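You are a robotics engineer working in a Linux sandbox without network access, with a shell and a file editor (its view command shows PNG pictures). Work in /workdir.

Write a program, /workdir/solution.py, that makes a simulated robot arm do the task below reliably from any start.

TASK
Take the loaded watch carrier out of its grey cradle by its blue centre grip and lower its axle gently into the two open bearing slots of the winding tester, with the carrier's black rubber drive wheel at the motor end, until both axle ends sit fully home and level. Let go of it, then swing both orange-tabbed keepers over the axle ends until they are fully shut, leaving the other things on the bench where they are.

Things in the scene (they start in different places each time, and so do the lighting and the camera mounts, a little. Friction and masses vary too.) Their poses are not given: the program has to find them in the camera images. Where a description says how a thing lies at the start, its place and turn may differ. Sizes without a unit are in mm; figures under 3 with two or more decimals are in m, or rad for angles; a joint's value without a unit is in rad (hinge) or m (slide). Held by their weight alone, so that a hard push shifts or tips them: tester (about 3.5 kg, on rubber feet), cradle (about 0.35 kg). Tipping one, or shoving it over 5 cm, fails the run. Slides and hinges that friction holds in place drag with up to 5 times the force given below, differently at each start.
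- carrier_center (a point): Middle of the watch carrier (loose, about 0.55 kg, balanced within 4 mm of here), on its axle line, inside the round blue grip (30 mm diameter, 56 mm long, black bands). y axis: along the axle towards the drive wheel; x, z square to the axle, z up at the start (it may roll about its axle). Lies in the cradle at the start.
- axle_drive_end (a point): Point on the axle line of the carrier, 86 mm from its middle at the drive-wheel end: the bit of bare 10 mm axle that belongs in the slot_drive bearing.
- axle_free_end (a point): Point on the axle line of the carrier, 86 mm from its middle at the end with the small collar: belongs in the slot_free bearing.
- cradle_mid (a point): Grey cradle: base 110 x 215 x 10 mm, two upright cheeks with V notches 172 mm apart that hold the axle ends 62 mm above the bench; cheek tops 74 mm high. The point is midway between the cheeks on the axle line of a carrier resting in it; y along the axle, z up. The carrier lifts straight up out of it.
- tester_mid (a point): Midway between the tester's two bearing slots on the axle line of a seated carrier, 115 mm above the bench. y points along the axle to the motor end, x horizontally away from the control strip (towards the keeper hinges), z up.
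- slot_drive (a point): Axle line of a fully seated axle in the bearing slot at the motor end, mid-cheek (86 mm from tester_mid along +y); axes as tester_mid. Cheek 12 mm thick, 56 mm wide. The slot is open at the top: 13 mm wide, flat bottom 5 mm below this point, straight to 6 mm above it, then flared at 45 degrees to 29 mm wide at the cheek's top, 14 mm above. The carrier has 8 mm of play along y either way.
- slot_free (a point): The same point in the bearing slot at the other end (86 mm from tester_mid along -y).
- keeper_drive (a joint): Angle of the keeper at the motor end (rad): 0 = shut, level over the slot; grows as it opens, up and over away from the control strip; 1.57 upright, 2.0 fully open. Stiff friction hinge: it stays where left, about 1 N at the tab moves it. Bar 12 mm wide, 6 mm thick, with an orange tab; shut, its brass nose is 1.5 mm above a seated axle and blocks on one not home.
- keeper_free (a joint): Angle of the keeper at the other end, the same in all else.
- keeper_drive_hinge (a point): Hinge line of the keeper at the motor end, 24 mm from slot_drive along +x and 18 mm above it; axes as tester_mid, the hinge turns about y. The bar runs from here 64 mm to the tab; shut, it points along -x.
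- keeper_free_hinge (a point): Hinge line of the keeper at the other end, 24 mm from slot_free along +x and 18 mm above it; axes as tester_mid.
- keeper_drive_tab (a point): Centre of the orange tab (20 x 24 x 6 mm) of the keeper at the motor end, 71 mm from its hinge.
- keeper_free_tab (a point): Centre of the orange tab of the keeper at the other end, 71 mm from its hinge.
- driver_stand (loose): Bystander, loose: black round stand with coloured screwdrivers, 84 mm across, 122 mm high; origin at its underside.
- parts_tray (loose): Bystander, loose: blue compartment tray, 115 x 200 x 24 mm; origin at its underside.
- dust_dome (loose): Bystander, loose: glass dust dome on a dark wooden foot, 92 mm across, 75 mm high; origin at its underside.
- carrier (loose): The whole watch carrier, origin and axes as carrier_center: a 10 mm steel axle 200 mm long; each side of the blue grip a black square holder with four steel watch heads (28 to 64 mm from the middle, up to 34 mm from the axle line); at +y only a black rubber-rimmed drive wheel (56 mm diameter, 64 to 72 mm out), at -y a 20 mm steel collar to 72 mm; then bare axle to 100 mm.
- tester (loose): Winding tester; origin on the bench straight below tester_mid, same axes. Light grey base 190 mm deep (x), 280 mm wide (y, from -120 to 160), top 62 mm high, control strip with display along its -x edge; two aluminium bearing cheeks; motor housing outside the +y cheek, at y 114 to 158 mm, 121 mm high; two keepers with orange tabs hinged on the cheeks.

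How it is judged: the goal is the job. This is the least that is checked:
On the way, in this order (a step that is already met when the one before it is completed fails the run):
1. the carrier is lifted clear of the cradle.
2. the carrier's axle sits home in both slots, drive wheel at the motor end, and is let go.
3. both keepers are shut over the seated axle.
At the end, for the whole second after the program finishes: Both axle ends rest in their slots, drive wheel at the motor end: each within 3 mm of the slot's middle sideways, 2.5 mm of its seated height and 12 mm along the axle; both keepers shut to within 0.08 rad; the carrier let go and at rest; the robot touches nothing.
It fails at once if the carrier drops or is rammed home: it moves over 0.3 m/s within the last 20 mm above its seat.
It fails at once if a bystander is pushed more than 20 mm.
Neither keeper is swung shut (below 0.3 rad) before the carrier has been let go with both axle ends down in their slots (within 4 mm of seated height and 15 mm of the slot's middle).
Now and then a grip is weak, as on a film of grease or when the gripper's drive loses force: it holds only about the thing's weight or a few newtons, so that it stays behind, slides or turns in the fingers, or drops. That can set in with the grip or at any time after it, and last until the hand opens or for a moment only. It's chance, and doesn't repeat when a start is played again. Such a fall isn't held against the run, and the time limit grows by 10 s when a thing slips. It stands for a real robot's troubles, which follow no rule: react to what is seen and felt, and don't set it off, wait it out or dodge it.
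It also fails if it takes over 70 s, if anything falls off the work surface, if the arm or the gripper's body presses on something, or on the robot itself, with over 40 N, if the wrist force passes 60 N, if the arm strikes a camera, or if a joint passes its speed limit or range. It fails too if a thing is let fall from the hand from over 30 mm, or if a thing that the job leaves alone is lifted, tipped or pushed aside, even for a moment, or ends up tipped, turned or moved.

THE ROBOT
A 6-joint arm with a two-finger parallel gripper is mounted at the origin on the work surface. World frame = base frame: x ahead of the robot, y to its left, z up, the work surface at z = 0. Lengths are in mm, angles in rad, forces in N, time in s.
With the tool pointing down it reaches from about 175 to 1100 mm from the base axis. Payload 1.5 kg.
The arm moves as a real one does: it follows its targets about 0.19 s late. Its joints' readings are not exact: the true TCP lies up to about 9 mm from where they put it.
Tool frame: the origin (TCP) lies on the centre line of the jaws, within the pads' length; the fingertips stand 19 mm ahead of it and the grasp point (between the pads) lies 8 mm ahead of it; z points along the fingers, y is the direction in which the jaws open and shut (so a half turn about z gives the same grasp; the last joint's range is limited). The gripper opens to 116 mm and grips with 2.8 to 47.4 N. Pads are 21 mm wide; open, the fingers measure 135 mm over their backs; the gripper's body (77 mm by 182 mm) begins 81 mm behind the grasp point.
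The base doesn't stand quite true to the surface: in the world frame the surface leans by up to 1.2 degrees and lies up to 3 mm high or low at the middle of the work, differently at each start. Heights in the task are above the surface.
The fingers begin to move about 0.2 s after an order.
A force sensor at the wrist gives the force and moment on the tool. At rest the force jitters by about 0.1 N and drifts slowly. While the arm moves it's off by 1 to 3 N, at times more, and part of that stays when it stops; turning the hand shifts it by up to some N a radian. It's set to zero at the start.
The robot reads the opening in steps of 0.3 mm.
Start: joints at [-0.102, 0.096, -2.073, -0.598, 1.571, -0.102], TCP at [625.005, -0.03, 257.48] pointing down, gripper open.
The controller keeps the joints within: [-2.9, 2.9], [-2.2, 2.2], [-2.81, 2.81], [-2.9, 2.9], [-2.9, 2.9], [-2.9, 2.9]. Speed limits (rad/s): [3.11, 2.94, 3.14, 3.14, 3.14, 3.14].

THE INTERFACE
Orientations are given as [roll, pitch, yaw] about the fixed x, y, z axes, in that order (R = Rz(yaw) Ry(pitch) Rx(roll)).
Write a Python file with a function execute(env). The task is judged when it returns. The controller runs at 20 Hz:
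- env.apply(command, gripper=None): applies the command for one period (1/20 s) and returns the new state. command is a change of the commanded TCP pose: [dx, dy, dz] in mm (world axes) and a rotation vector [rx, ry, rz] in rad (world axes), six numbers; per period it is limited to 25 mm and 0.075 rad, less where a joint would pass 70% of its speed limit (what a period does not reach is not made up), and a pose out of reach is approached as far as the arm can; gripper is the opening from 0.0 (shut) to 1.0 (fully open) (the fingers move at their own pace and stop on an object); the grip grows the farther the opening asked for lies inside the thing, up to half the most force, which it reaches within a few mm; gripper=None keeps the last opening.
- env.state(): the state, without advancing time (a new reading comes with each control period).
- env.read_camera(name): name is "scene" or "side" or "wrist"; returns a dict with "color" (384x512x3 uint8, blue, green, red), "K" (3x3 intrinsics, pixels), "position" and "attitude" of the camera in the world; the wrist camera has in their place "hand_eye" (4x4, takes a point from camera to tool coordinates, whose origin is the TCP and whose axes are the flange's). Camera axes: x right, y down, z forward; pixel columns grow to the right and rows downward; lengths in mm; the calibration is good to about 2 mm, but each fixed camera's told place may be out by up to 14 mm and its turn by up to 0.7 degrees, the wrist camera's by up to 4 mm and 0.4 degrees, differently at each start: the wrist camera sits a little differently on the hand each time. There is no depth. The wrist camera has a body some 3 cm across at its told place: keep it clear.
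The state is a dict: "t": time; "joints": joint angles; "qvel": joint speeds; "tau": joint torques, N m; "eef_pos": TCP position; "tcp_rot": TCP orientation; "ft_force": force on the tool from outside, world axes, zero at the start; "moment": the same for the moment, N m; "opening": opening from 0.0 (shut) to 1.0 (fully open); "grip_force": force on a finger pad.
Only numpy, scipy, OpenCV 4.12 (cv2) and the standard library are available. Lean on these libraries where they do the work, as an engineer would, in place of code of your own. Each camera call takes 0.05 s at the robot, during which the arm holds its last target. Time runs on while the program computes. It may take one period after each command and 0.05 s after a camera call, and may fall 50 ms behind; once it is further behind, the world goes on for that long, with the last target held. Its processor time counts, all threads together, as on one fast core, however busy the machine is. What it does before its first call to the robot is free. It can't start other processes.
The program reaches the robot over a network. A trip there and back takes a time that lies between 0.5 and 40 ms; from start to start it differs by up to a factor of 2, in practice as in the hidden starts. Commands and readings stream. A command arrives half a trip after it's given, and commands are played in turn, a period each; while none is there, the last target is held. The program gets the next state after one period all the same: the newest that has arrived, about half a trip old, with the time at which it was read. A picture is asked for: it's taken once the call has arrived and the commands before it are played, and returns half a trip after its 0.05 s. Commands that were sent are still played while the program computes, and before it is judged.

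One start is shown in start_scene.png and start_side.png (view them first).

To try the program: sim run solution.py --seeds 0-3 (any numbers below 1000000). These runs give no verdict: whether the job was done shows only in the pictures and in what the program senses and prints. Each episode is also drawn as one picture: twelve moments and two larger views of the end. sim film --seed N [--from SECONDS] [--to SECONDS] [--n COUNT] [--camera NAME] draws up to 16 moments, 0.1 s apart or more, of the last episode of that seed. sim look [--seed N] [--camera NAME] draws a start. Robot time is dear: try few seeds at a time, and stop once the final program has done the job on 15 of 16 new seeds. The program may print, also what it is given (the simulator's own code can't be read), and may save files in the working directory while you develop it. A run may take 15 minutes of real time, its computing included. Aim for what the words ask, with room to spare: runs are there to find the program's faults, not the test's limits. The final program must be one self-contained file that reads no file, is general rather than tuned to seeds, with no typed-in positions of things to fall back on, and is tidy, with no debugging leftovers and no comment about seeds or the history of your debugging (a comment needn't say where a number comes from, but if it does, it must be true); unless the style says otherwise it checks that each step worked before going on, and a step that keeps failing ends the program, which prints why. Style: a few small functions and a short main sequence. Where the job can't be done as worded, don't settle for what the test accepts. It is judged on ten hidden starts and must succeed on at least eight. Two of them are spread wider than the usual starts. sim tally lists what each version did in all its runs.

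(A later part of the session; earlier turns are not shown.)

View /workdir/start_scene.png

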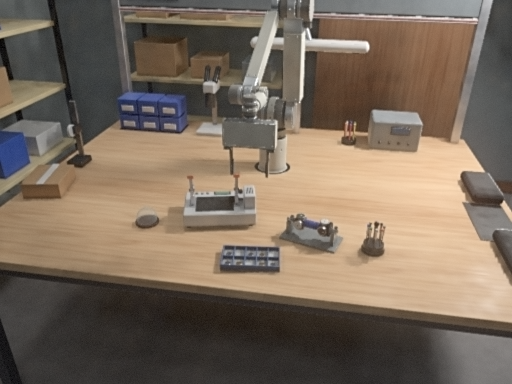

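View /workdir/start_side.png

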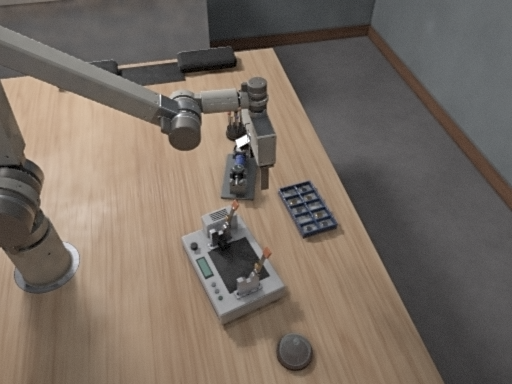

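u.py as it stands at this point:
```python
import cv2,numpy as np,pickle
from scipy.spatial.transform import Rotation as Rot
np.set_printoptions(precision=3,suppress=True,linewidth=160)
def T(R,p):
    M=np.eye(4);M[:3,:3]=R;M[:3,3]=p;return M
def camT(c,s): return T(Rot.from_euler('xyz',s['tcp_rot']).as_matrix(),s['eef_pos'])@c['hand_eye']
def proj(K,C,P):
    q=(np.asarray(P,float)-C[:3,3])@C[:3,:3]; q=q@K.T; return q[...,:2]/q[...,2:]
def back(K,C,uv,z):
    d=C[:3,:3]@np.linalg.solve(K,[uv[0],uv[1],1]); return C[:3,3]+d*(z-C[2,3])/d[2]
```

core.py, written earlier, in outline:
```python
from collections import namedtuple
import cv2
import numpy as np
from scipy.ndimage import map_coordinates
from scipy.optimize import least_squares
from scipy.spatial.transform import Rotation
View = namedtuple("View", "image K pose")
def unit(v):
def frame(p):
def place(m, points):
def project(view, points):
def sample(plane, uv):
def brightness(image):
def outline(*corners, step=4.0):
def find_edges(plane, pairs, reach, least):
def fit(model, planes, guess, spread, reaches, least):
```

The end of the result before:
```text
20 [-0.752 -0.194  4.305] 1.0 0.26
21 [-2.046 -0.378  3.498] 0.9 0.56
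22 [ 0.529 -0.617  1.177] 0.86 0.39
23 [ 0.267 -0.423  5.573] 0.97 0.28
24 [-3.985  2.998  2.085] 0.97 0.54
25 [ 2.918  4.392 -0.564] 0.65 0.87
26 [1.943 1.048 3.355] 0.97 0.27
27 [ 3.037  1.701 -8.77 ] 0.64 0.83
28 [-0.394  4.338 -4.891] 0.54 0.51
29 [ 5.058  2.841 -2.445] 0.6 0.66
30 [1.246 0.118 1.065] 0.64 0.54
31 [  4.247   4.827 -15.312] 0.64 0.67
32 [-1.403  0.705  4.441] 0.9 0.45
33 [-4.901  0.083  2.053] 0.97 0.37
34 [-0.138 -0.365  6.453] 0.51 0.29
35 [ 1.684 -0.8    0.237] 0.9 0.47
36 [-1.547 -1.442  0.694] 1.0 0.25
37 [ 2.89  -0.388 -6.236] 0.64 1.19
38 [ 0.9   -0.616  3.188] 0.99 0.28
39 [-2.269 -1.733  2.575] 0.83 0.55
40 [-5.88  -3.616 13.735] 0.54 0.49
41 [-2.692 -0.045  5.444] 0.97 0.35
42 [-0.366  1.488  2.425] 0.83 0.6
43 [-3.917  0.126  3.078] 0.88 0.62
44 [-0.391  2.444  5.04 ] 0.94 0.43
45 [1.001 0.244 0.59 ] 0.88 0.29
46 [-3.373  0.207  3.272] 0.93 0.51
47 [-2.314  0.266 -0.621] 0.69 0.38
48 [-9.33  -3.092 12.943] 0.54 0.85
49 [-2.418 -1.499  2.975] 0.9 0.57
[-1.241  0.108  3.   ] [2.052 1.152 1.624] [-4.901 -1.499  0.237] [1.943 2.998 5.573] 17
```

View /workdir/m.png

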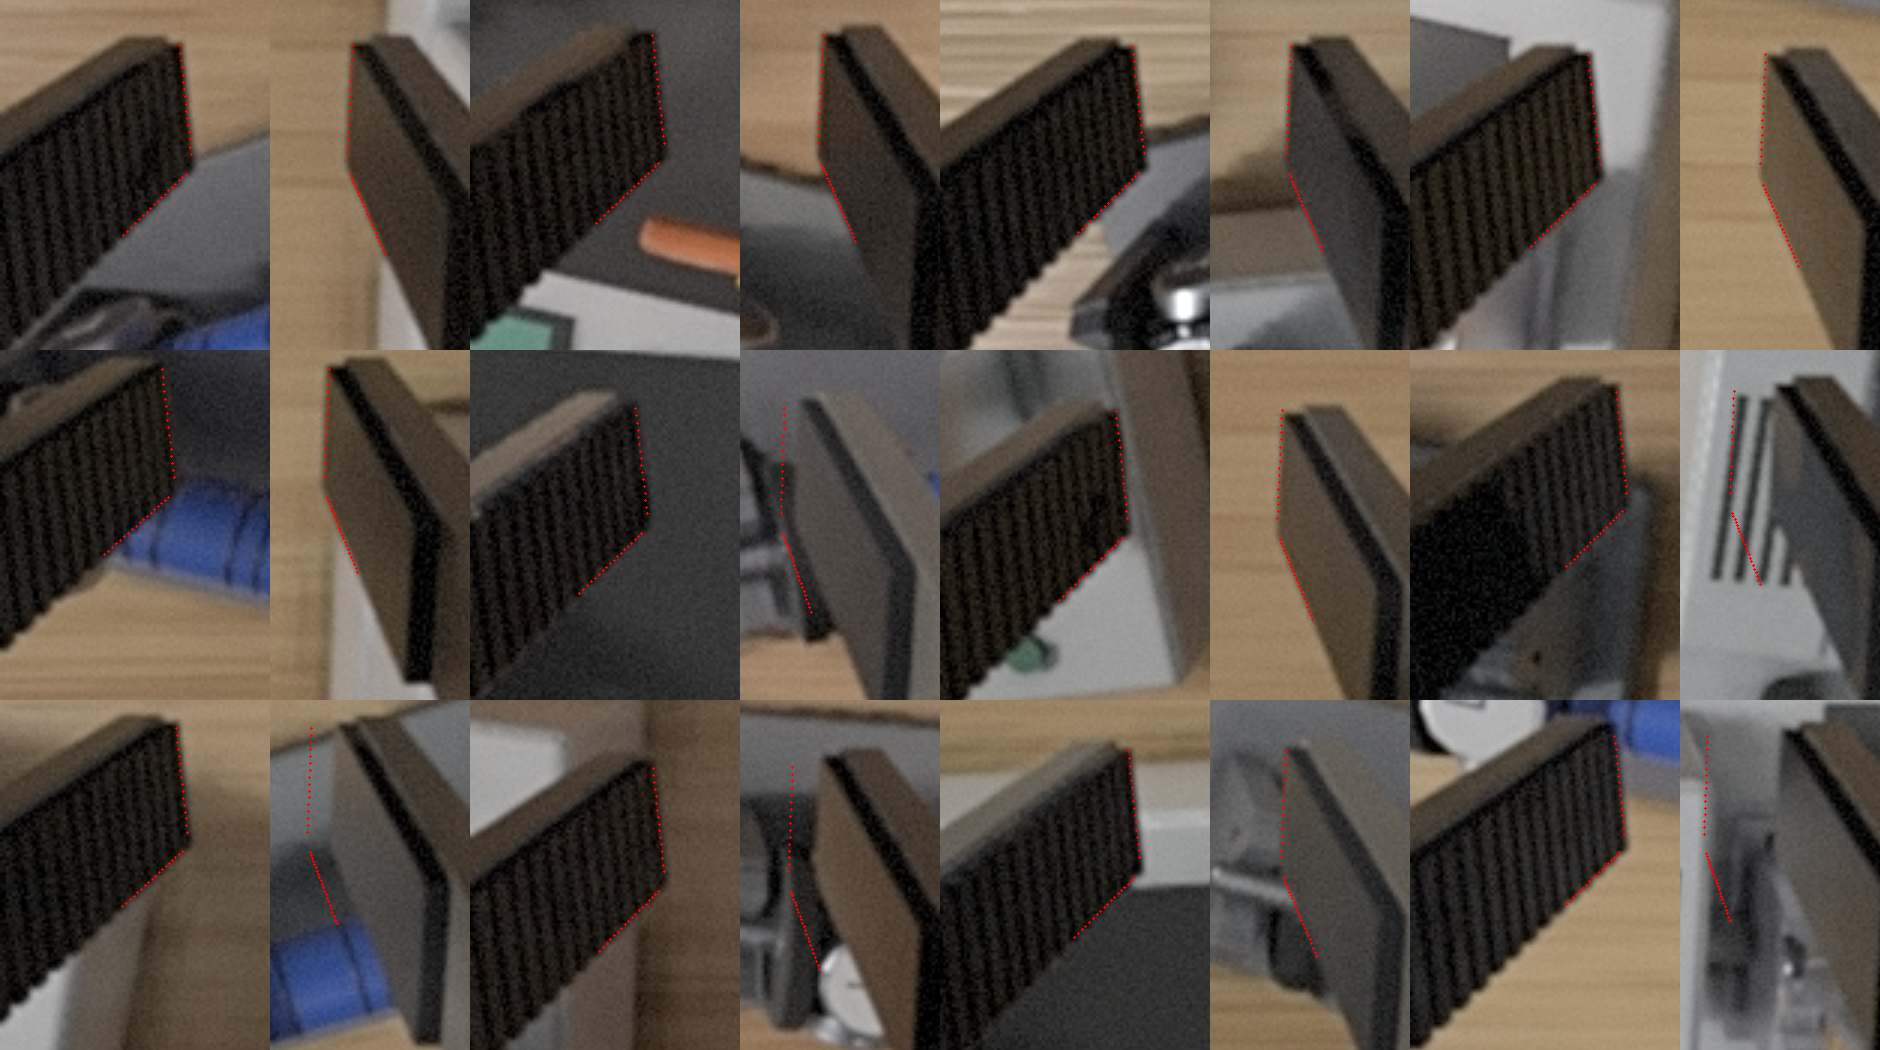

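```bash
cd /workdir; cat >> core.py <<'E'

def blueness(image):
    b, g, r = cv2.split(cv2.GaussianBlur(image.astype(np.float32), (0, 0), 0.8))
    return (b - r) / (b + r + 20)
def greenness(image):
    b, g, r = cv2.split(cv2.GaussianBlur(image.astype(np.float32), (0, 0), 0.8))
    return (g - np.maximum(r,b-10)) / (g + r + 20)
def backproject(view, uv, z):
    rays = np.c_[uv, np.ones(len(uv))] @ np.linalg.inv(view.K).T @ view.pose[:3, :3].T
    return view.pose[:3, 3] + rays * (z - view.pose[2, 3]) / rays[:, 2:]
def patches(view, mask, z):
    mask = cv2.morphologyEx(mask.astype(np.uint8), cv2.MORPH_CLOSE, np.ones((5, 5)))
    n,lab,st,_=cv2.connectedComponentsWithStats(mask)
    for k in range(1,n):
        if st[k,4]<60: continue
        p=backproject(view,np.argwhere(lab==k)[:,::-1],z)
        var,ax=np.linalg.eigh(np.cov(p[:,:2].T))
        yield p.mean(0),np.arctan2(ax[1,1],ax[0,1]),np.sqrt(12*var[::-1])
E
cat > c2.py <<'E'
from u import *; from core import *
for k in (0,1):
  for n,c,s in pickle.load(open(f'd/probe_{k}.pkl','rb')):
    if n!='wrist':continue
    v=View(c['color'],c['K'],camT(c,s))
    print(k,'B',[p for p in patches(v,blueness(v.image)>.25,62)]);print('   G',list(patches(v,greenness(v.image)>.07,62)))
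import glob
I=[cv2.imread(f'w/{s}.png') for s in (20,23,25,33,39,41,35,30)]
cv2.imwrite('m.png',np.vstack([np.hstack([np.dstack([blueness(J)*450,greenness(J)*1500,0*J[...,0]]).clip(0,255) for J in I[i:i+4]]) for i in (0,4)]))
E
python3 c2.py
```

View /workdir/m.png

```text
0 B []
   G [(array([450.402, -79.353,  62.   ]), np.float64(1.746323395499294), array([58.952, 20.382]))]
0 B [(array([420.386, 257.88 ,  62.   ]), np.float64(1.5979750911290438), array([58.964, 25.915]))]
   G [(array([447.547, -76.523,  62.   ]), np.float64(1.875276564950401), array([59.794, 19.453])), (array([404.262, 210.63 ,  62.   ]), np.float64(2.268550140457506), array([21.148,  9.449]))]
0 B [(array([420.64 , 250.416,  62.   ]), np.float64(1.5471737297862214), array([61.096, 30.2  ]))]
   G [(array([449.608, -78.98 ,  62.   ]), np.float64(1.841618026289329), array([59.298, 21.892]))]
0 B []
   G [(array([ 477.143, -174.401,   62.   ]), np.float64(2.992105030893148), array([8.985, 7.96 ])), (array([448.729, -73.563,  62.   ]), np.float64(1.8524967580704286), array([60.284, 21.777]))]
0 B []
   G [(array([448.441, -79.898,  62.   ]), np.float64(1.851174925075623), array([59.807, 21.403])), (array([ 476.944, -180.425,   62.   ]), np.float64(-2.806497554939697), array([9.674, 8.584]))]
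0 B [(array([420.715, 240.166,  62.   ]), np.float64(1.5232249459534588), array([60.76, 28.83]))]
   G [(array([404.736, 189.162,  62.   ]), np.float64(2.6429724018421457), array([24.794, 21.222]))]
1 B [(array([734.143, -26.387,  62.   ]), np.float64(1.3255176145255054), array([12.209,  4.453])), (array([ 584.663, -154.945,   62.   ]), np.float64(1.71311125125013), array([55.025, 26.128]))]
   G [(array([ 584.268, -211.185,   62.   ]), np.float64(-3.0760309081640598), array([24.547, 20.392]))]
1 B [(array([ 582.949, -152.906,   62.   ]), np.float64(1.7292364860997615), array([53.114, 25.314]))]
   G [(array([ 588.82 , -207.204,   62.   ]), np.float64(2.739423436937007), array([18.693,  8.88 ]))]
1 B []
   G [(array([450.509, 312.035,  62.   ]), np.float64(1.2271662959773249), array([55.036, 21.033])), (array([421.404, 213.827,  62.   ]), np.float64(2.5912359061888353), array([9.637, 8.599]))]
1 B [(array([ 582.966, -147.502,   62.   ]), np.float64(1.7169723265517387), array([58.211, 25.511]))]
   G [(array([ 596.258, -200.573,   62.   ]), np.float64(-2.504139782182778), array([15.953,  6.909]))]
1 B [(array([723.575, -39.319,  62.   ]), np.float64(1.4075543359278353), array([20.693, 12.157])), (array([770.804, -48.627,  62.   ]), np.float64(1.5044190288609338), array([22.446,  7.922])), (array([718.33 , -73.184,  62.   ]), np.float64(1.3571875645212197), array([21.156,  6.754])), (array([765.348, -84.459,  62.   ]), np.float64(1.4691656098149792), array([27.479,  6.764])), (array([ 586.653, -153.236,   62.   ]), np.float64(1.7171378854737438), array([56.383, 25.202]))]
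   G [(array([ 595.085, -210.114,   62.   ]), np.float64(3.118643744218596), array([18.939,  8.015]))]
1 B [(array([784.266,  70.869,  62.   ]), np.float64(1.4139194962413484), array([46.582,  7.685])), (array([734.515,  67.837,  62.   ]), np.float64(1.3435373626592204), array([13.167,  8.244])), (array([776.695,  25.665,  62.   ]), np.float64(1.4836232102895972), array([19.928,  8.591])), (array([691.529, -29.452,  62.   ]), np.float64(2.982642520960712), array([38.288,  7.686]))]
   G [(array([451.188, 299.351,  62.   ]), np.float64(1.192218732139251), array([37.268, 22.353])), (array([424.643, 209.493,  62.   ]), np.float64(-2.9712199910854746), array([9.943, 9.054]))]
[ WARN:0@0.685] global loadsave.cpp:1063 imwrite_ Unsupported depth image for selected encoder is fallbacked to CV_8U.
```

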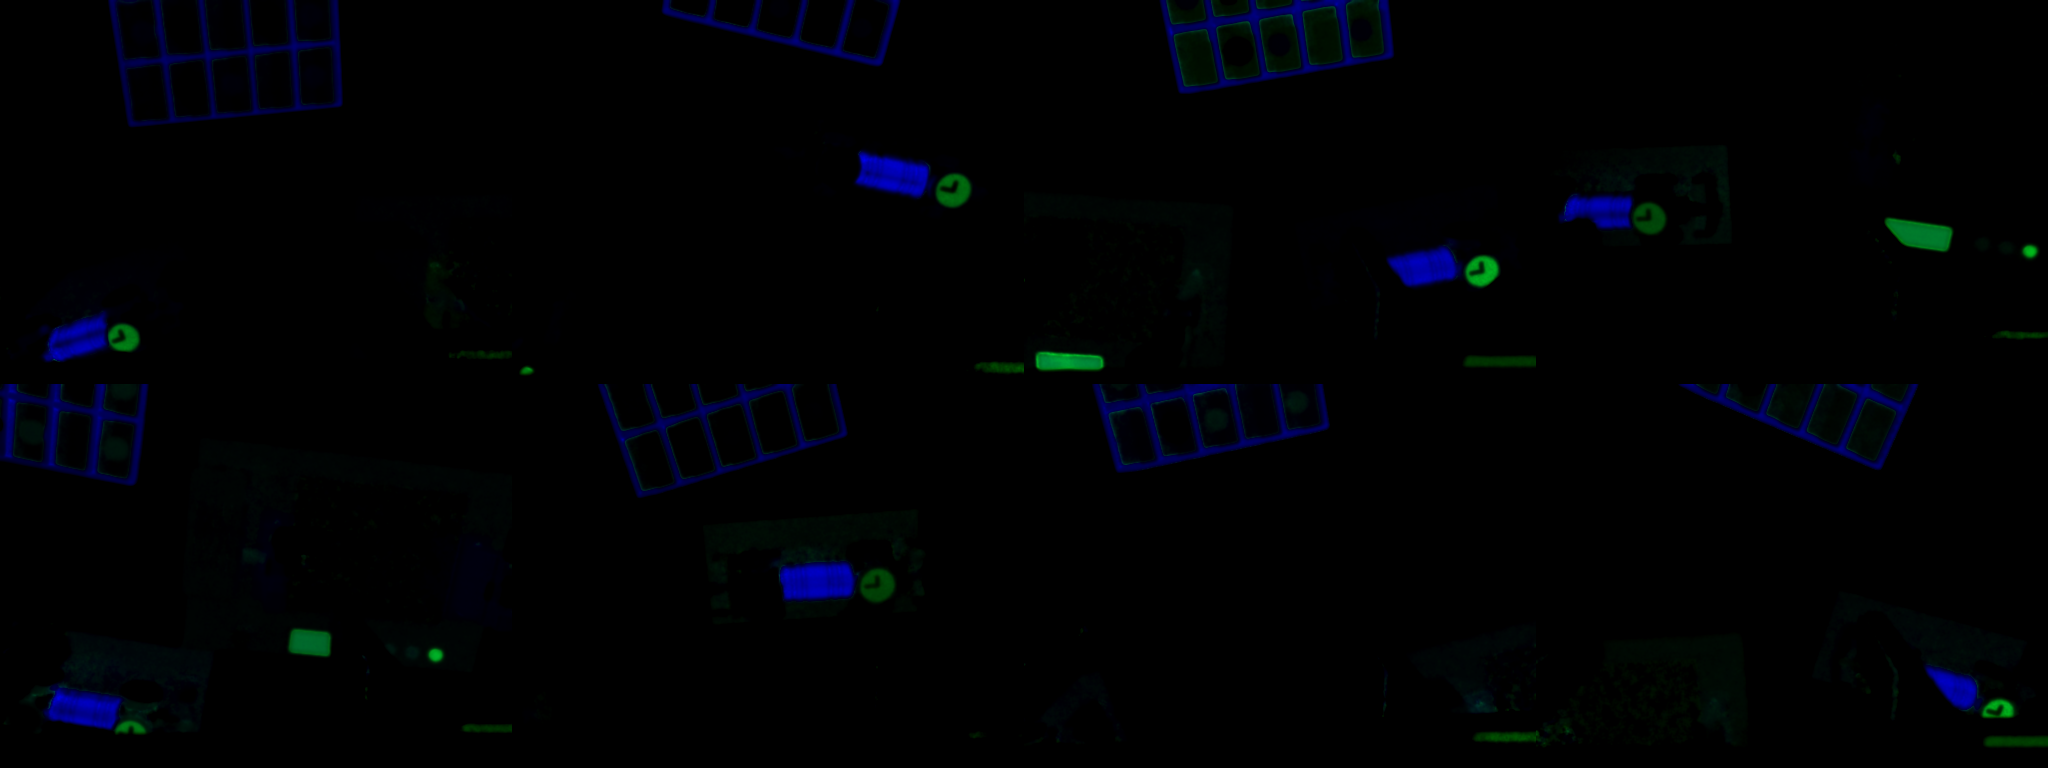

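```bash
cd /workdir; cat core.py > probe2.py; cat >> probe2.py <<'E'
import pickle
def execute(env):
    np.set_printoptions(precision=2,suppress=True,linewidth=150)
    s=env.state(); out=[]; log=[]
    cmd=np.r_[s['eef_pos'],0,0]; FL=np.diag([1.,-1,-1,1])
    def step(to,g=None):
        nonlocal cmd,s
        w=Rotation.from_matrix((frame(to)@np.linalg.inv(frame(cmd)))[:3,:3]).as_rotvec()
        s=env.apply(np.r_[to[:3]-cmd[:3],w],g); cmd=np.array(to,float); log.append((cmd,s))
    def go(to,v=300,wait=8):
        a=cmd.copy();d=np.array(to)-a
        n=int(max(np.linalg.norm(d[:3])/v,abs(d[3])/.9)*20*1.5)+3
        for u in np.linspace(0,1,n+1)[1:]: step(a+d*u*u*(3-2*u))
        for i in range(wait): step(cmd)
    def snap(tag):
        c=env.read_camera('wrist'); st=env.state(); out.append((tag,c,st))
        m=np.eye(4);m[:3,:3]=Rotation.from_euler('xyz',st['tcp_rot']).as_matrix();m[:3,3]=st['eef_pos']
        return View(c['color'],c['K'],m@c['hand_eye'])
    def show(tag):
        print(tag,round(s['t'],2),'err',s['eef_pos']-cmd[:3],'F',s['ft_force'],'M',s['moment']*1000,'g',round(s['grip_force'],1),round(s['opening']*116,1))
    snap('start')
    go([520,0,560,0,0]); v=snap('survey')
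    B=min(patches(v,blueness(v.image)>.25,62),key=lambda p:abs(p[2]-[56,28]).sum())
    G=min(patches(v,greenness(v.image)>.07,62),key=lambda p:abs(p[2]-[60,21]).sum())
    print(B,G)
    ty=G[1]%np.pi-np.pi/2; t=place(frame(np.r_[G[0],ty]),[75,-32,0]);t[2]=0
    for dx,dy,z,a in [(0,0,300,-1.5),(0,0,260,-.7),(0,0,260,0),(60,0,260,0),(-50,60,300,0),(0,-70,300,0),(0,0,400,0),(0,0,260,.7),(0,0,300,1.5)]:
        go(np.r_[place(frame(np.r_[t,ty+a]),[dx,dy+24,z]),ty+a,0]); snap('tester')
    cy=B[1]%np.pi; c=B[0].copy(); c[2]=0
    go(np.r_[c[:2],300,cy,0],wait=0)
    for dx,dy,z,a in [(-67,-30,190,0),(-67,80,190,0),(-120,24,190,-np.pi/2),(-10,24,190,-np.pi/2),(-67,24,190,0)]:
        go(np.r_[place(frame(np.r_[c,cy+a]),[dx,dy,z]),cy+a,0]); v=snap('carrier')
        B=min(patches(v,blueness(v.image)>.25,62),key=lambda p:abs(p[2]-[56,28]).sum());print(B)
    cy=B[1]%np.pi; c=B[0]
    step(cmd,.55); go(np.r_[c[:2],130,cy,0],wait=0);go(np.r_[c[:2],64,cy,0],150); snap('pre'); show('pre')
    for i in range(26): step(cmd,max(.55-.02*i,.15)); show('close')
    for i in range(10): step(cmd,0)
    show('shut'); snap('held')
    go(cmd+[0,0,40,0,0],100); show('up'); snap('lifted')
    go(cmd+[0,0,-34,0,0],100); show('down')
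    f0=s['ft_force'][2]
    for i in range(50):
        step(cmd-[0,0,.25,0,0]); show('press')
        if s['ft_force'][2]-f0>14: break
    for i in range(6): step(cmd); show('hold')
    for i in range(14): step(cmd,.55); show('open')
    go(cmd+[0,0,100,0,0]); snap('after')
    pickle.dump((out,log),open('d/cal_%d.pkl'%t[0],'wb'))
E
sim run probe2.py --seeds 2-3; ls d
```

```text
seed 2: ran (40.88 s)
  peaks (forces smoothed over 0.04 s; joint_speed as a share of its limit): {'wrist_N': 14.52, 'joint_speed': 0.31}
  printed:
    (array([ 606.12, -130.67,   62.  ]), np.float64(1.2666188182909868), array([53.31, 24.26])) (array([465.86, 194.27,  62.  ]), np.float64(1.3214486693343273), array([60.03, 21.68]))
    (array([ 614.53, -128.36,   62.  ]), np.float64(1.2411204578040207), array([56.63, 24.43]))
    (array([ 612.09, -127.26,   62.  ]), np.float64(1.2384586319928108), array([56.9 , 25.02]))
    (array([ 604.69, -124.38,   62.  ]), np.float64(1.2514846014717227), array([57.33, 18.57]))
    (array([ 610.6 , -126.45,   62.  ]), np.float64(1.2527120263993456), array([57.68, 23.97]))
    (array([ 613.55, -127.86,   62.  ]), np.float64(1.2384302928878026), array([57.02, 24.08]))
    pre 31.4 err [ 1.03 -0.22  1.76] F [-0.2   2.43 -0.2 ] M [-4.03  5.67 31.59] g 0.0 63.7
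    close 31.53 err [ 1.1  -0.26  1.82] F [-0.22  2.35 -0.09] M [-5.   -0.83 22.88] g 0.0 63.7
    close 31.58 err [ 1.11 -0.26  1.84] F [-0.26  2.35 -0.14] M [-4.03  4.8  34.02] g 0.0 63.7
    close 31.63 err [ 1.14 -0.27  1.84] F [-0.14  2.41 -0.05] M [-4.07 17.5  45.06] g 0.0 63.7
    close 31.68 err [ 1.05 -0.23  1.58] F [-0.17  2.22  0.11] M [-3.47  1.9  41.96] g 0.0 63.7
    close 31.73 err [ 0.87 -0.17  1.26] F [-0.21  2.06  0.2 ] M [ 0.67 -1.48 42.03] g 0.0 63.7
    close 31.78 err [ 0.51 -0.05  0.88] F [-0.26  2.27  0.06] M [-2.99  2.24 27.98] g 0.0 63.1
    close 31.83 err [0.21 0.04 0.58] F [-0.11  2.38 -0.27] M [-0.33 31.7  47.24] g 0.0 61.1
    close 31.88 err [0.05 0.09 0.46] F [-0.26  2.63 -0.22] M [-12.89   8.22  24.47] g 0.0 59.1
    close 31.93 err [0.05 0.1  0.45] F [-0.26  2.61 -0.19] M [-4.78  5.8  36.8 ] g 0.0 56.9
    close 31.98 err [0.06 0.09 0.46] F [-0.37  2.66 -0.13] M [-4.6   5.33 14.77] g 0.0 54.6
    close 32.03 err [0.06 0.09 0.46] F [-0.41  2.68 -0.16] M [ 1.85  7.37 24.98] g 0.0 52.3
    close 32.08 err [0.04 0.09 0.44] F [-0.35  2.58 -0.26] M [-7.66 15.05 28.14] g 0.0 49.8
    close 32.13 err [0.05 0.09 0.45] F [-0.36  2.54 -0.17] M [-3.8  -1.09 31.12] g 0.0 47.5
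    close 32.18 err [0.07 0.08 0.47] F [-0.37  2.69 -0.18] M [-10.04  13.89  49.97] g 0.0 45.3
    close 32.23 err [0.06 0.09 0.45] F [-0.25  2.52 -0.14] M [-0.36 18.52 32.03] g 0.0 43.0
    close 32.28 err [0.06 0.08 0.46] F [-0.3   2.63 -0.14] M [-12.28  16.74  36.48] g 0.0 40.7
    close 32.33 err [0.06 0.09 0.46] F [-0.27  2.62 -0.15] M [-21.57   3.91  33.16] g 0.0 38.2
    close 32.38 err [0.06 0.08 0.45] F [-0.39  2.67 -0.15] M [ 0.07  0.84 36.54] g 0.0 35.9
    close 32.43 err [0.05 0.09 0.44] F [-0.46  2.63 -0.17] M [-9.03 -3.27 40.99] g 0.0 33.7
    close 32.48 err [0.05 0.1  0.46] F [-2.8   3.26  1.24] M [203.87 605.46  67.98] g 1.7 31.4
    close 32.53 err [-0.07  0.14  0.37] F [-0.02  2.3  -0.86] M [-32.19 -49.39  95.77] g 23.7 29.4
    close 32.58 err [-0.06  0.12  0.38] F [ 0.03  2.23 -0.43] M [-41.63 -96.7  102.41] g 23.6 29.4
    close 32.63 err [-0.06  0.13  0.38] F [ 0.1   2.22 -0.31] M [-40.37 -72.46 102.96] g 23.6 29.4
    close 32.68 err [-0.07  0.13  0.37] F [ 0.1   2.25 -0.43] M [-46.44 -92.39 105.68] g 23.6 29.4
    close 32.73 err [-0.06  0.12  0.39] F [ 0.07  2.25 -0.41] M [ -28.18 -105.14  106.66] g 23.6 29.4
    close 32.78 err [-0.07  0.13  0.38] F [ 0.17  2.27 -0.45] M [-47.23 -93.36 108.13] g 23.6 29.4
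    shut 33.28 err [-0.07  0.16  0.37] F [ 0.05  2.33 -0.47] M [ -44.15 -106.63  106.77] g 23.6 29.4
    up 34.52 err [-0.83  0.37 -0.61] F [-0.01  2.44 -6.23] M [-4.39  8.69 18.27] g 23.6 29.4
    down 35.65 err [ 2.45 -0.68  2.55] F [-0.02  2.46 -5.87] M [-11.41   4.78  20.28] g 23.6 29.4
    press 35.7 err [ 1.95 -0.53  2.44] F [-0.33  2.24 -6.24] M [-8.24 47.21 28.22] g 23.6 29.4
    press 35.75 err [ 1.44 -0.35  2.35] F [-0.05  2.5  -6.19] M [-3.35 58.83 39.27] g 23.6 29.4
    press 35.8 err [ 1.06 -0.24  2.32] F [-0.05  2.53 -5.82] M [-10.4   32.94  22.2 ] g 23.6 29.4
    press 35.85 err [ 0.84 -0.17  2.35] F [ 0.08  2.44 -5.63] M [-4.43 14.32 32.2 ] g 23.6 29.4
    press 35.9 err [ 0.73 -0.13  2.25] F [-0.14  2.45 -6.13] M [-6.42 53.93 33.82] g 23.6 29.4
    press 35.95 err [ 0.79 -0.15  2.23] F [-0.02  2.15 -6.25] M [-3.36 13.   34.76] g 23.6 29.4
    press 36.0 err [ 0.74 -0.12  2.11] F [ 0.02  2.51 -5.79] M [-6.11 28.77 34.  ] g 23.6 29.4
    press 36.05 err [ 0.64 -0.1   1.98] F [-0.47  2.51 -6.08] M [ 0.42 38.73 38.17] g 23.6 29.4
    press 36.1 err [ 0.56 -0.07  1.87] F [-0.36  2.69 -6.23] M [-2.28 21.66 34.08] g 23.6 29.4
    press 36.15 err [ 0.54 -0.07  1.85] F [-0.56  2.72 -6.15] M [-18.42  19.26  28.08] g 23.6 29.4
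    press 36.2 err [ 0.5  -0.07  1.82] F [-0.41  2.57 -6.08] M [-11.18  24.55  21.11] g 23.6 29.4
    press 36.25 err [ 0.51 -0.05  1.84] F [-0.41  2.7  -6.01] M [-2.55 26.99 32.53] g 23.6 29.4
    press 36.3 err [ 0.47 -0.05  1.83] F [-0.54  2.57 -6.13] M [16.93 41.29 36.12] g 23.6 29.4
    press 36.35 err [ 0.48 -0.05  1.85] F [-0.66  2.47 -5.95] M [-2.4  15.77 34.4 ] g 23.6 29.4
    press 36.4 err [ 0.49 -0.03  1.85] F [-0.78  2.41 -6.21] M [-8.35 22.12 19.29] g 23.6 29.4
    press 36.45 err [ 0.48 -0.04  1.83] F [-0.83  2.24 -6.03] M [-12.25  30.57  17.16] g 23.6 29.4
    press 36.5 err [ 0.48 -0.05  1.85] F [-0.75  2.39 -6.03] M [-16.44  22.4   15.74] g 23.6 29.4
    press 36.55 err [ 0.45 -0.05  1.82] F [-0.54  2.36 -5.89] M [ 3.32 23.79 28.15] g 23.6 29.4
    press 36.6 err [ 0.46 -0.06  1.83] F [-0.47  2.14 -6.11] M [-0.3  29.21 32.6 ] g 23.6 29.4
    press 36.65 err [ 0.46 -0.04  1.82] F [-0.64  2.09 -5.93] M [10.51 17.62 23.03] g 23.6 29.4
    press 36.7 err [ 0.45 -0.02  1.82] F [-0.44  2.28 -5.7 ] M [ 1.06 35.07 31.05] g 23.6 29.4
    press 36.75 err [ 0.46 -0.02  1.83] F [-0.44  2.22 -5.83] M [-1.68 12.46 40.51] g 23.6 29.4
    press 36.8 err [ 0.45 -0.03  1.81] F [-0.23  2.39 -6.06] M [-8.13 25.05 16.62] g 23.6 29.4
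    press 36.85 err [ 0.45 -0.04  1.83] F [-0.23  2.45 -6.05] M [-0.64 29.37 36.83] g 23.6 29.4
    press 36.9 err [ 0.47 -0.05  1.84] F [-0.47  2.34 -6.03] M [-0.99 52.57 41.32] g 23.6 29.4
    press 36.95 err [ 0.47 -0.02  1.85] F [-0.6   2.49 -5.75] M [16.62 68.51 48.12] g 23.6 29.4
    press 37.0 err [ 0.46 -0.03  1.86] F [-1.65  2.91 -3.84] M [106.12 321.18  56.01] g 23.6 29.4
    press 37.05 err [ 0.48 -0.05  1.9 ] F [-1.35  2.92 -3.99] M [104.81 264.49  43.1 ] g 23.6 29.4
    press 37.1 err [ 0.51 -0.05  1.95] F [-1.21  2.65 -4.04] M [ 93.67 256.92  47.77] g 23.6 29.4
    press 37.15 err [ 0.5  -0.04  1.95] F [-1.33  2.84 -3.77] M [ 92.2  289.26  16.46] g 23.6 29.4
    press 37.2 err [ 0.68 -0.12  2.14] F [-2.12  2.79 -0.94] M [131.86 394.3   42.17] g 23.6 29.4
    press 37.25 err [ 0.87 -0.15  2.35] F [-2.42  3.25  0.7 ] M [138.84 479.85  36.6 ] g 23.6 29.4
    press 37.3 err [ 1.01 -0.21  2.56] F [-2.9   3.26  3.01] M [155.37 568.93  30.39] g 23.6 29.4
    press 37.35 err [ 1.16 -0.25  2.79] F [-3.5   3.83  5.38] M [182.   653.81  31.46] g 23.6 29.4
    press 37.4 err [ 1.31 -0.31  3.01] F [-4.05  3.94  7.62] M [203.19 764.61  40.12] g 23.6 29.4
    press 37.45 err [ 1.46 -0.36  3.22] F [-4.49  3.84  8.93] M [229.28 824.78  53.42] g 23.6 29.4
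    hold 37.5 err [ 1.64 -0.41  3.22] F [-4.57  3.71 10.38] M [249.85 889.04  30.39] g 23.6 29.4
    hold 37.55 err [ 1.77 -0.44  3.16] F [-5.13  3.88 11.94] M [253.09 949.05  29.32] g 23.6 29.4
    hold 37.6 err [ 1.93 -0.5   3.16] F [-4.99  3.7  13.08] M [267.49 972.94  37.28] g 23.6 29.4
    hold 37.65 err [ 2.01 -0.53  3.17] F [-5.14  3.77 13.55] M [275.03 998.08  23.01] g 23.6 29.4
    hold 37.7 err [ 2.05 -0.55  3.14] F [-5.31  3.69 13.8 ] M [ 271.71 1005.4    34.63] g 23.6 29.4
    hold 37.75 err [ 2.08 -0.56  3.15] F [-5.27  3.8  13.83] M [272.43 998.82  43.52] g 23.6 29.4
    open 37.8 err [ 2.1  -0.56  3.15] F [-5.24  3.75 13.96] M [ 274.89 1021.51   46.44] g 23.6 29.4
    open 37.85 err [ 2.09 -0.56  3.14] F [-5.25  3.78 13.92] M [ 279.15 1006.7    31.07] g 23.6 29.4
    open 37.9 err [ 2.11 -0.57  3.16] F [-5.21  3.74 14.09] M [ 275.38 1022.16   29.22] g 23.6 29.4
    open 37.95 err [ 2.12 -0.57  3.15] F [-5.37  3.75 13.89] M [ 275.87 1006.12   47.05] g 23.6 29.4
    open 38.0 err [ 1.97 -0.51  2.94] F [0.48 2.05 1.53] M [-21.   -56.73  43.94] g 0.0 30.6
    open 38.05 err [ 1.85 -0.49  2.58] F [0.24 2.07 0.93] M [-23.   -24.19  26.45] g 0.0 34.8
    open 38.1 err [ 1.68 -0.43  2.11] F [0.19 1.92 0.25] M [ -9.98 -11.46  22.49] g 0.0 40.7
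    open 38.15 err [ 1.57 -0.39  1.78] F [0.18 2.22 0.13] M [-0.51  0.39 48.  ] g 0.0 47.0
    open 38.2 err [ 1.49 -0.39  1.58] F [-0.1   2.23 -0.31] M [-7.43 17.56 30.67] g 0.0 53.5
    open 38.25 err [ 1.45 -0.35  1.5 ] F [-0.22  2.22 -0.05] M [-10.69   2.86  22.86] g 0.0 59.4
    open 38.3 err [ 1.44 -0.35  1.48] F [-0.25  2.15 -0.25] M [-1.1  30.4  23.58] g 0.0 62.2
    open 38.35 err [ 1.43 -0.35  1.47] F [-0.15  2.15 -0.21] M [ 0.99 19.65 20.74] g 0.0 63.4
    open 38.4 err [ 1.39 -0.34  1.44] F [0.03 1.99 0.09] M [-6.27 -0.41 36.34] g 0.0 63.7
    open 38.45 err [ 1.09 -0.25  1.2 ] F [-0.1   2.   -0.09] M [-0.66  4.99 17.02] g 0.0 63.7
seed 3: ran (40.73 s)
  peaks (forces smoothed over 0.04 s; joint_speed as a share of its limit): {'wrist_N': 14.6, 'joint_speed': 0.3}
  printed:
    (array([544.55, 229.17,  62.  ]), np.float64(1.3593939875000334), array([52.92, 22.23])) (array([ 491.07, -121.65,   62.  ]), np.float64(1.6226462425492953), array([59.27, 20.7 ]))
    (array([545.76, 220.98,  62.  ]), np.float64(1.321222041214195), array([58.3 , 23.45]))
    (array([544.38, 221.06,  62.  ]), np.float64(1.3286168878989042), array([57.37, 23.76]))
    (array([540.21, 220.95,  62.  ]), np.float64(1.3373417890947699), array([57.55, 14.66]))
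    (array([546.17, 220.56,  62.  ]), np.float64(1.3193329820732067), array([58.86, 23.53]))
    (array([545.29, 220.96,  62.  ]), np.float64(1.3245899886214827), array([57.88, 23.51]))
    pre 31.38 err [1.08 0.15 1.8 ] F [-2.06  0.   -0.34] M [-8.04 37.35 19.68] g 0.0 63.7
    close 31.51 err [0.98 0.13 1.76] F [-2.07  0.09 -0.42] M [ 6.57 33.02  0.67] g 0.0 63.7
    close 31.56 err [0.94 0.11 1.74] F [-2.15  0.15 -0.52] M [16.73 35.92 28.94] g 0.0 63.7
    close 31.61 err [0.84 0.09 1.6 ] F [-2.12  0.02 -0.3 ] M [ 2.23 45.55 20.57] g 0.0 63.7
    close 31.66 err [0.74 0.04 1.33] F [-2.19  0.   -0.22] M [-8.2  41.6  18.77] g 0.0 63.7
    close 31.71 err [0.57 0.01 1.06] F [-2.18 -0.14 -0.36] M [ 6.61 41.78 17.09] g 0.0 63.7
    close 31.76 err [ 0.51 -0.    0.9 ] F [-2.09 -0.32 -0.4 ] M [ 7.53 38.05  7.67] g 0.0 63.4
    close 31.81 err [ 0.45 -0.03  0.79] F [-2.17 -0.16 -0.32] M [ 5.87 33.55 -1.56] g 0.0 61.7
    close 31.86 err [ 0.44 -0.03  0.77] F [-2.04 -0.13 -0.28] M [-0.1  46.39 11.77] g 0.0 59.4
    close 31.91 err [ 0.44 -0.02  0.77] F [-2.09 -0.17 -0.39] M [ 8.62 34.48 30.34] g 0.0 57.2
    close 31.96 err [ 0.46 -0.02  0.79] F [-2.   -0.21 -0.32] M [-7.28 40.04 20.66] g 0.0 54.9
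    close 32.01 err [ 0.44 -0.03  0.76] F [-2.13 -0.1  -0.29] M [ 1.6  32.82 13.81] g 0.0 52.6
    close 32.06 err [ 0.44 -0.04  0.77] F [-2.13 -0.06 -0.3 ] M [18.64 29.94 17.13] g 0.0 50.4
    close 32.11 err [ 0.45 -0.01  0.76] F [-1.96 -0.23 -0.2 ] M [-1.06 37.93 13.65] g 0.0 48.1
    close 32.16 err [ 0.46 -0.02  0.79] F [-2.07 -0.16 -0.34] M [12.84 34.43 12.78] g 0.0 45.8
    close 32.21 err [ 0.43 -0.03  0.76] F [-2.11 -0.19 -0.31] M [-9.65 34.1  13.14] g 0.0 43.3
    close 32.26 err [ 0.45 -0.03  0.77] F [-2.15 -0.16 -0.32] M [ 3.3  24.73 11.46] g 0.0 41.0
    close 32.31 err [ 0.44 -0.04  0.77] F [-2.11 -0.16 -0.24] M [16.46 38.67 11.72] g 0.0 38.8
    close 32.36 err [ 0.45 -0.02  0.78] F [-2.19 -0.12 -0.37] M [ 8.73 24.27 22.  ] g 0.0 36.5
    close 32.41 err [ 0.46 -0.02  0.78] F [-2.16 -0.04 -0.28] M [15.01 24.23 15.66] g 0.0 34.2
    close 32.46 err [ 0.45 -0.03  0.77] F [-2.23 -0.13 -0.34] M [12.83 42.07 15.17] g 0.0 31.7
    close 32.51 err [ 0.59 -0.01  0.89] F [-2.72 -0.68 -0.44] M [-73.28 124.15  93.43] g 19.2 29.7
    close 32.56 err [0.62 0.01 0.91] F [-2.09 -0.43  0.14] M [-31.29  12.24  56.06] g 23.7 29.4
    close 32.61 err [ 0.62 -0.01  0.91] F [-2.13 -0.45  0.11] M [-41.35   2.8   53.99] g 23.7 29.4
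    close 32.66 err [ 0.62 -0.01  0.91] F [-2.19 -0.45  0.07] M [-53.95  17.48  57.4 ] g 23.7 29.4
    close 32.71 err [0.61 0.01 0.9 ] F [-2.06 -0.43  0.11] M [-51.88  13.52  62.7 ] g 23.7 29.4
    close 32.76 err [ 0.6  -0.01  0.89] F [-2.2  -0.45  0.11] M [-35.78  23.15  53.33] g 23.7 29.4
    shut 33.26 err [ 0.6  -0.02  0.89] F [-2.19 -0.42  0.23] M [-46.61  11.76  49.81] g 23.7 29.4
    up 34.49 err [-0.42 -0.28 -0.24] F [-1.93  0.28 -6.86] M [-2.78 23.37 14.29] g 23.7 29.4
    down 35.62 err [1.97 0.39 2.14] F [-1.94 -0.43 -6.38] M [-5.36 17.88 12.79] g 23.7 29.4
    press 35.67 err [1.48 0.26 2.09] F [-1.66 -0.19 -6.18] M [-17.09  33.76  12.3 ] g 23.7 29.4
    press 35.73 err [1.11 0.17 2.1 ] F [-1.68 -0.26 -6.13] M [-0.49 51.23 11.88] g 23.7 29.4
    press 35.77 err [0.97 0.11 2.27] F [-1.72 -0.19 -6.36] M [-5.43 54.5  13.87] g 23.7 29.4
    press 35.83 err [0.92 0.11 2.43] F [-1.53 -0.01 -5.97] M [ 1.58 21.67 13.3 ] g 23.7 29.4
    press 35.88 err [0.87 0.1  2.4 ] F [-1.71 -0.13 -6.19] M [ 6.1  27.2  11.76] g 23.7 29.4
    press 35.92 err [0.78 0.04 2.25] F [-1.89  0.44 -6.18] M [12.2  16.68 19.65] g 23.7 29.4
    press 35.98 err [0.67 0.02 2.1 ] F [-1.79  0.08 -6.24] M [-6.87 24.29 15.07] g 23.7 29.4
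    press 36.02 err [0.58 0.   1.99] F [-1.84  0.26 -6.62] M [ 6.98 43.4  19.83] g 23.7 29.4
    press 36.08 err [ 0.52 -0.01  1.92] F [-1.97  0.15 -6.59] M [-17.89  47.86  15.36] g 23.7 29.4
    press 36.12 err [ 0.47 -0.01  1.87] F [-1.92  0.14 -6.46] M [-4.72 24.74 16.63] g 23.7 29.4
    press 36.17 err [ 0.44 -0.02  1.84] F [-2.05  0.22 -6.51] M [ 5.09 25.08 18.99] g 23.7 29.4
    press 36.23 err [ 0.47 -0.04  1.86] F [-2.23  0.11 -6.6 ] M [-17.23  38.52  15.48] g 23.7 29.4
    press 36.27 err [ 0.47 -0.02  1.88] F [-2.17  0.26 -6.43] M [-8.06 35.09  4.36] g 23.7 29.4
    press 36.33 err [ 0.46 -0.03  1.87] F [-2.22  0.22 -6.5 ] M [-10.56  46.7   28.67] g 23.7 29.4
    press 36.38 err [ 0.45 -0.04  1.87] F [-2.26  0.29 -6.54] M [ 0.13 24.72 16.54] g 23.7 29.4
    press 36.42 err [ 0.47 -0.03  1.89] F [-2.29  0.16 -6.38] M [ 4.46 34.09 21.75] g 23.7 29.4
    press 36.48 err [ 0.46 -0.04  1.89] F [-2.2   0.21 -6.35] M [10.74 26.06 10.36] g 23.7 29.4
    press 36.52 err [ 0.44 -0.02  1.88] F [-2.11  0.14 -6.48] M [ 2.66 42.86 18.17] g 23.7 29.4
    press 36.58 err [ 0.42 -0.03  1.85] F [-2.18  0.25 -6.42] M [-1.8  31.58 16.16] g 23.7 29.4
    press 36.62 err [ 0.44 -0.05  1.88] F [-2.27  0.29 -6.4 ] M [-13.17  18.09  26.14] g 23.7 29.4
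    press 36.67 err [ 0.41 -0.02  1.85] F [-2.12  0.2  -6.29] M [-12.22  28.45  29.66] g 23.7 29.4
    press 36.73 err [ 0.45 -0.03  1.88] F [-2.11  0.22 -6.48] M [-2.8  37.42 21.13] g 23.7 29.4
    press 36.77 err [ 0.45 -0.04  1.87] F [-2.29 -0.04 -6.36] M [10.55 71.38 38.59] g 23.7 29.4
    press 36.83 err [ 0.44 -0.    1.9 ] F [-3.54  0.06 -4.67] M [ 27.79 324.36  46.01] g 23.7 29.4
    press 36.88 err [0.49 0.01 1.96] F [-3.33  0.06 -4.89] M [ 53.64 265.75  49.59] g 23.7 29.4
    press 36.92 err [ 0.5  -0.01  1.99] F [-3.3   0.2  -4.79] M [ 56.98 248.04  22.79] g 23.7 29.4
    press 36.98 err [0.49 0.01 1.99] F [-3.04  0.23 -4.85] M [ 68.05 255.08  38.67] g 23.7 29.4
    press 37.02 err [ 0.5 -0.   2. ] F [-3.25  0.31 -4.11] M [ 36.15 297.47  41.31] g 23.7 29.4
    press 37.08 err [0.69 0.03 2.18] F [-3.74 -0.31 -1.06] M [-90.28 428.91  19.17] g 23.7 29.4
    press 37.12 err [0.87 0.1  2.39] F [-4.11 -0.42  0.88] M [-116.85  526.2    13.41] g 23.7 29.4
    press 37.17 err [1.03 0.14 2.63] F [-4.63 -0.53  3.16] M [-154.14  636.24   14.5 ] g 23.7 29.4
    press 37.23 err [1.16 0.18 2.81] F [-5.43 -0.67  5.52] M [-187.19  744.4    19.05] g 23.7 29.4
    press 37.27 err [1.32 0.23 3.04] F [-5.95 -0.94  8.1 ] M [-239.22  851.36    9.8 ] g 23.7 29.4
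    hold 37.33 err [1.52 0.28 3.03] F [-6.12 -1.13  9.65] M [-253.31  909.92   19.53] g 23.7 29.4
    hold 37.38 err [1.69 0.32 3.  ] F [-6.55 -1.33 11.41] M [-287.19  984.04   14.05] g 23.7 29.4
    hold 37.42 err [1.84 0.35 3.  ] F [-6.81 -1.59 12.44] M [-313.17 1051.22   28.74] g 23.7 29.4
    hold 37.48 err [1.94 0.39 2.98] F [-6.77 -1.57 13.1 ] M [-328.38 1053.41   28.91] g 23.7 29.4
    hold 37.52 err [1.98 0.4  2.97] F [-6.84 -1.39 13.36] M [-336.91 1089.58   14.62] g 23.7 29.4
    hold 37.58 err [2.03 0.4  2.97] F [-7.   -1.44 13.42] M [-325.79 1071.04   18.18] g 23.7 29.4
    open 37.62 err [2.05 0.42 2.99] F [-6.95 -1.44 13.29] M [-334.38 1078.54   19.98] g 23.7 29.4
    open 37.67 err [2.04 0.41 2.97] F [-6.94 -1.44 13.3 ] M [-329.62 1085.93    4.17] g 23.7 29.4
    open 37.73 err [2.03 0.43 2.97] F [-7.1  -1.45 13.34] M [-331.8  1082.58   23.02] g 23.7 29.4
    open 37.77 err [2.07 0.42 2.99] F [-7.05 -1.48 13.41] M [-330.76 1082.72   20.16] g 23.7 29.4
    open 37.83 err [2.01 0.44 2.91] F [-1.63  1.04  2.21] M [107.58  48.62  27.38] g 0.8 30.0
    open 37.88 err [1.89 0.37 2.57] F [-1.31  0.05  0.53] M [ 27.55 -22.28  22.83] g 0.0 34.0
    open 37.92 err [1.72 0.32 2.15] F [-1.63  0.28 -0.12] M [17.25 18.53  0.93] g 0.0 39.6
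    open 37.98 err [1.58 0.28 1.82] F [-2.16  0.45 -0.33] M [14.06 37.93 14.13] g 0.0 45.8
    open 38.02 err [1.48 0.26 1.62] F [-2.33  0.06 -0.15] M [-3.42 47.39 13.05] g 0.0 52.3
    open 38.08 err [1.47 0.27 1.56] F [-2.37  0.16 -0.28] M [ 7.14 52.87  3.76] g 0.0 58.6
    open 38.12 err [1.44 0.25 1.52] F [-2.29  0.16 -0.37] M [12.9  41.21 15.24] g 0.0 62.0
    open 38.17 err [1.46 0.27 1.53] F [-2.36  0.07 -0.31] M [-2.9  43.07 15.77] g 0.0 63.1
    open 38.23 err [1.46 0.26 1.53] F [-2.39  0.   -0.1 ] M [ 4.33 41.02  9.58] g 0.0 63.7
    open 38.27 err [1.18 0.17 1.31] F [-2.46 -0.12 -0.23] M [-14.8   45.     9.82] g 0.0 63.7
seed 2 drawn, picture: /workdir/pics/film_4_2.png
seed 3 drawn, picture: /workdir/pics/film_4_3.png
2 run
cal_530.pkl
cal_567.pkl
probe_0.pkl
probe_1.pkl
```

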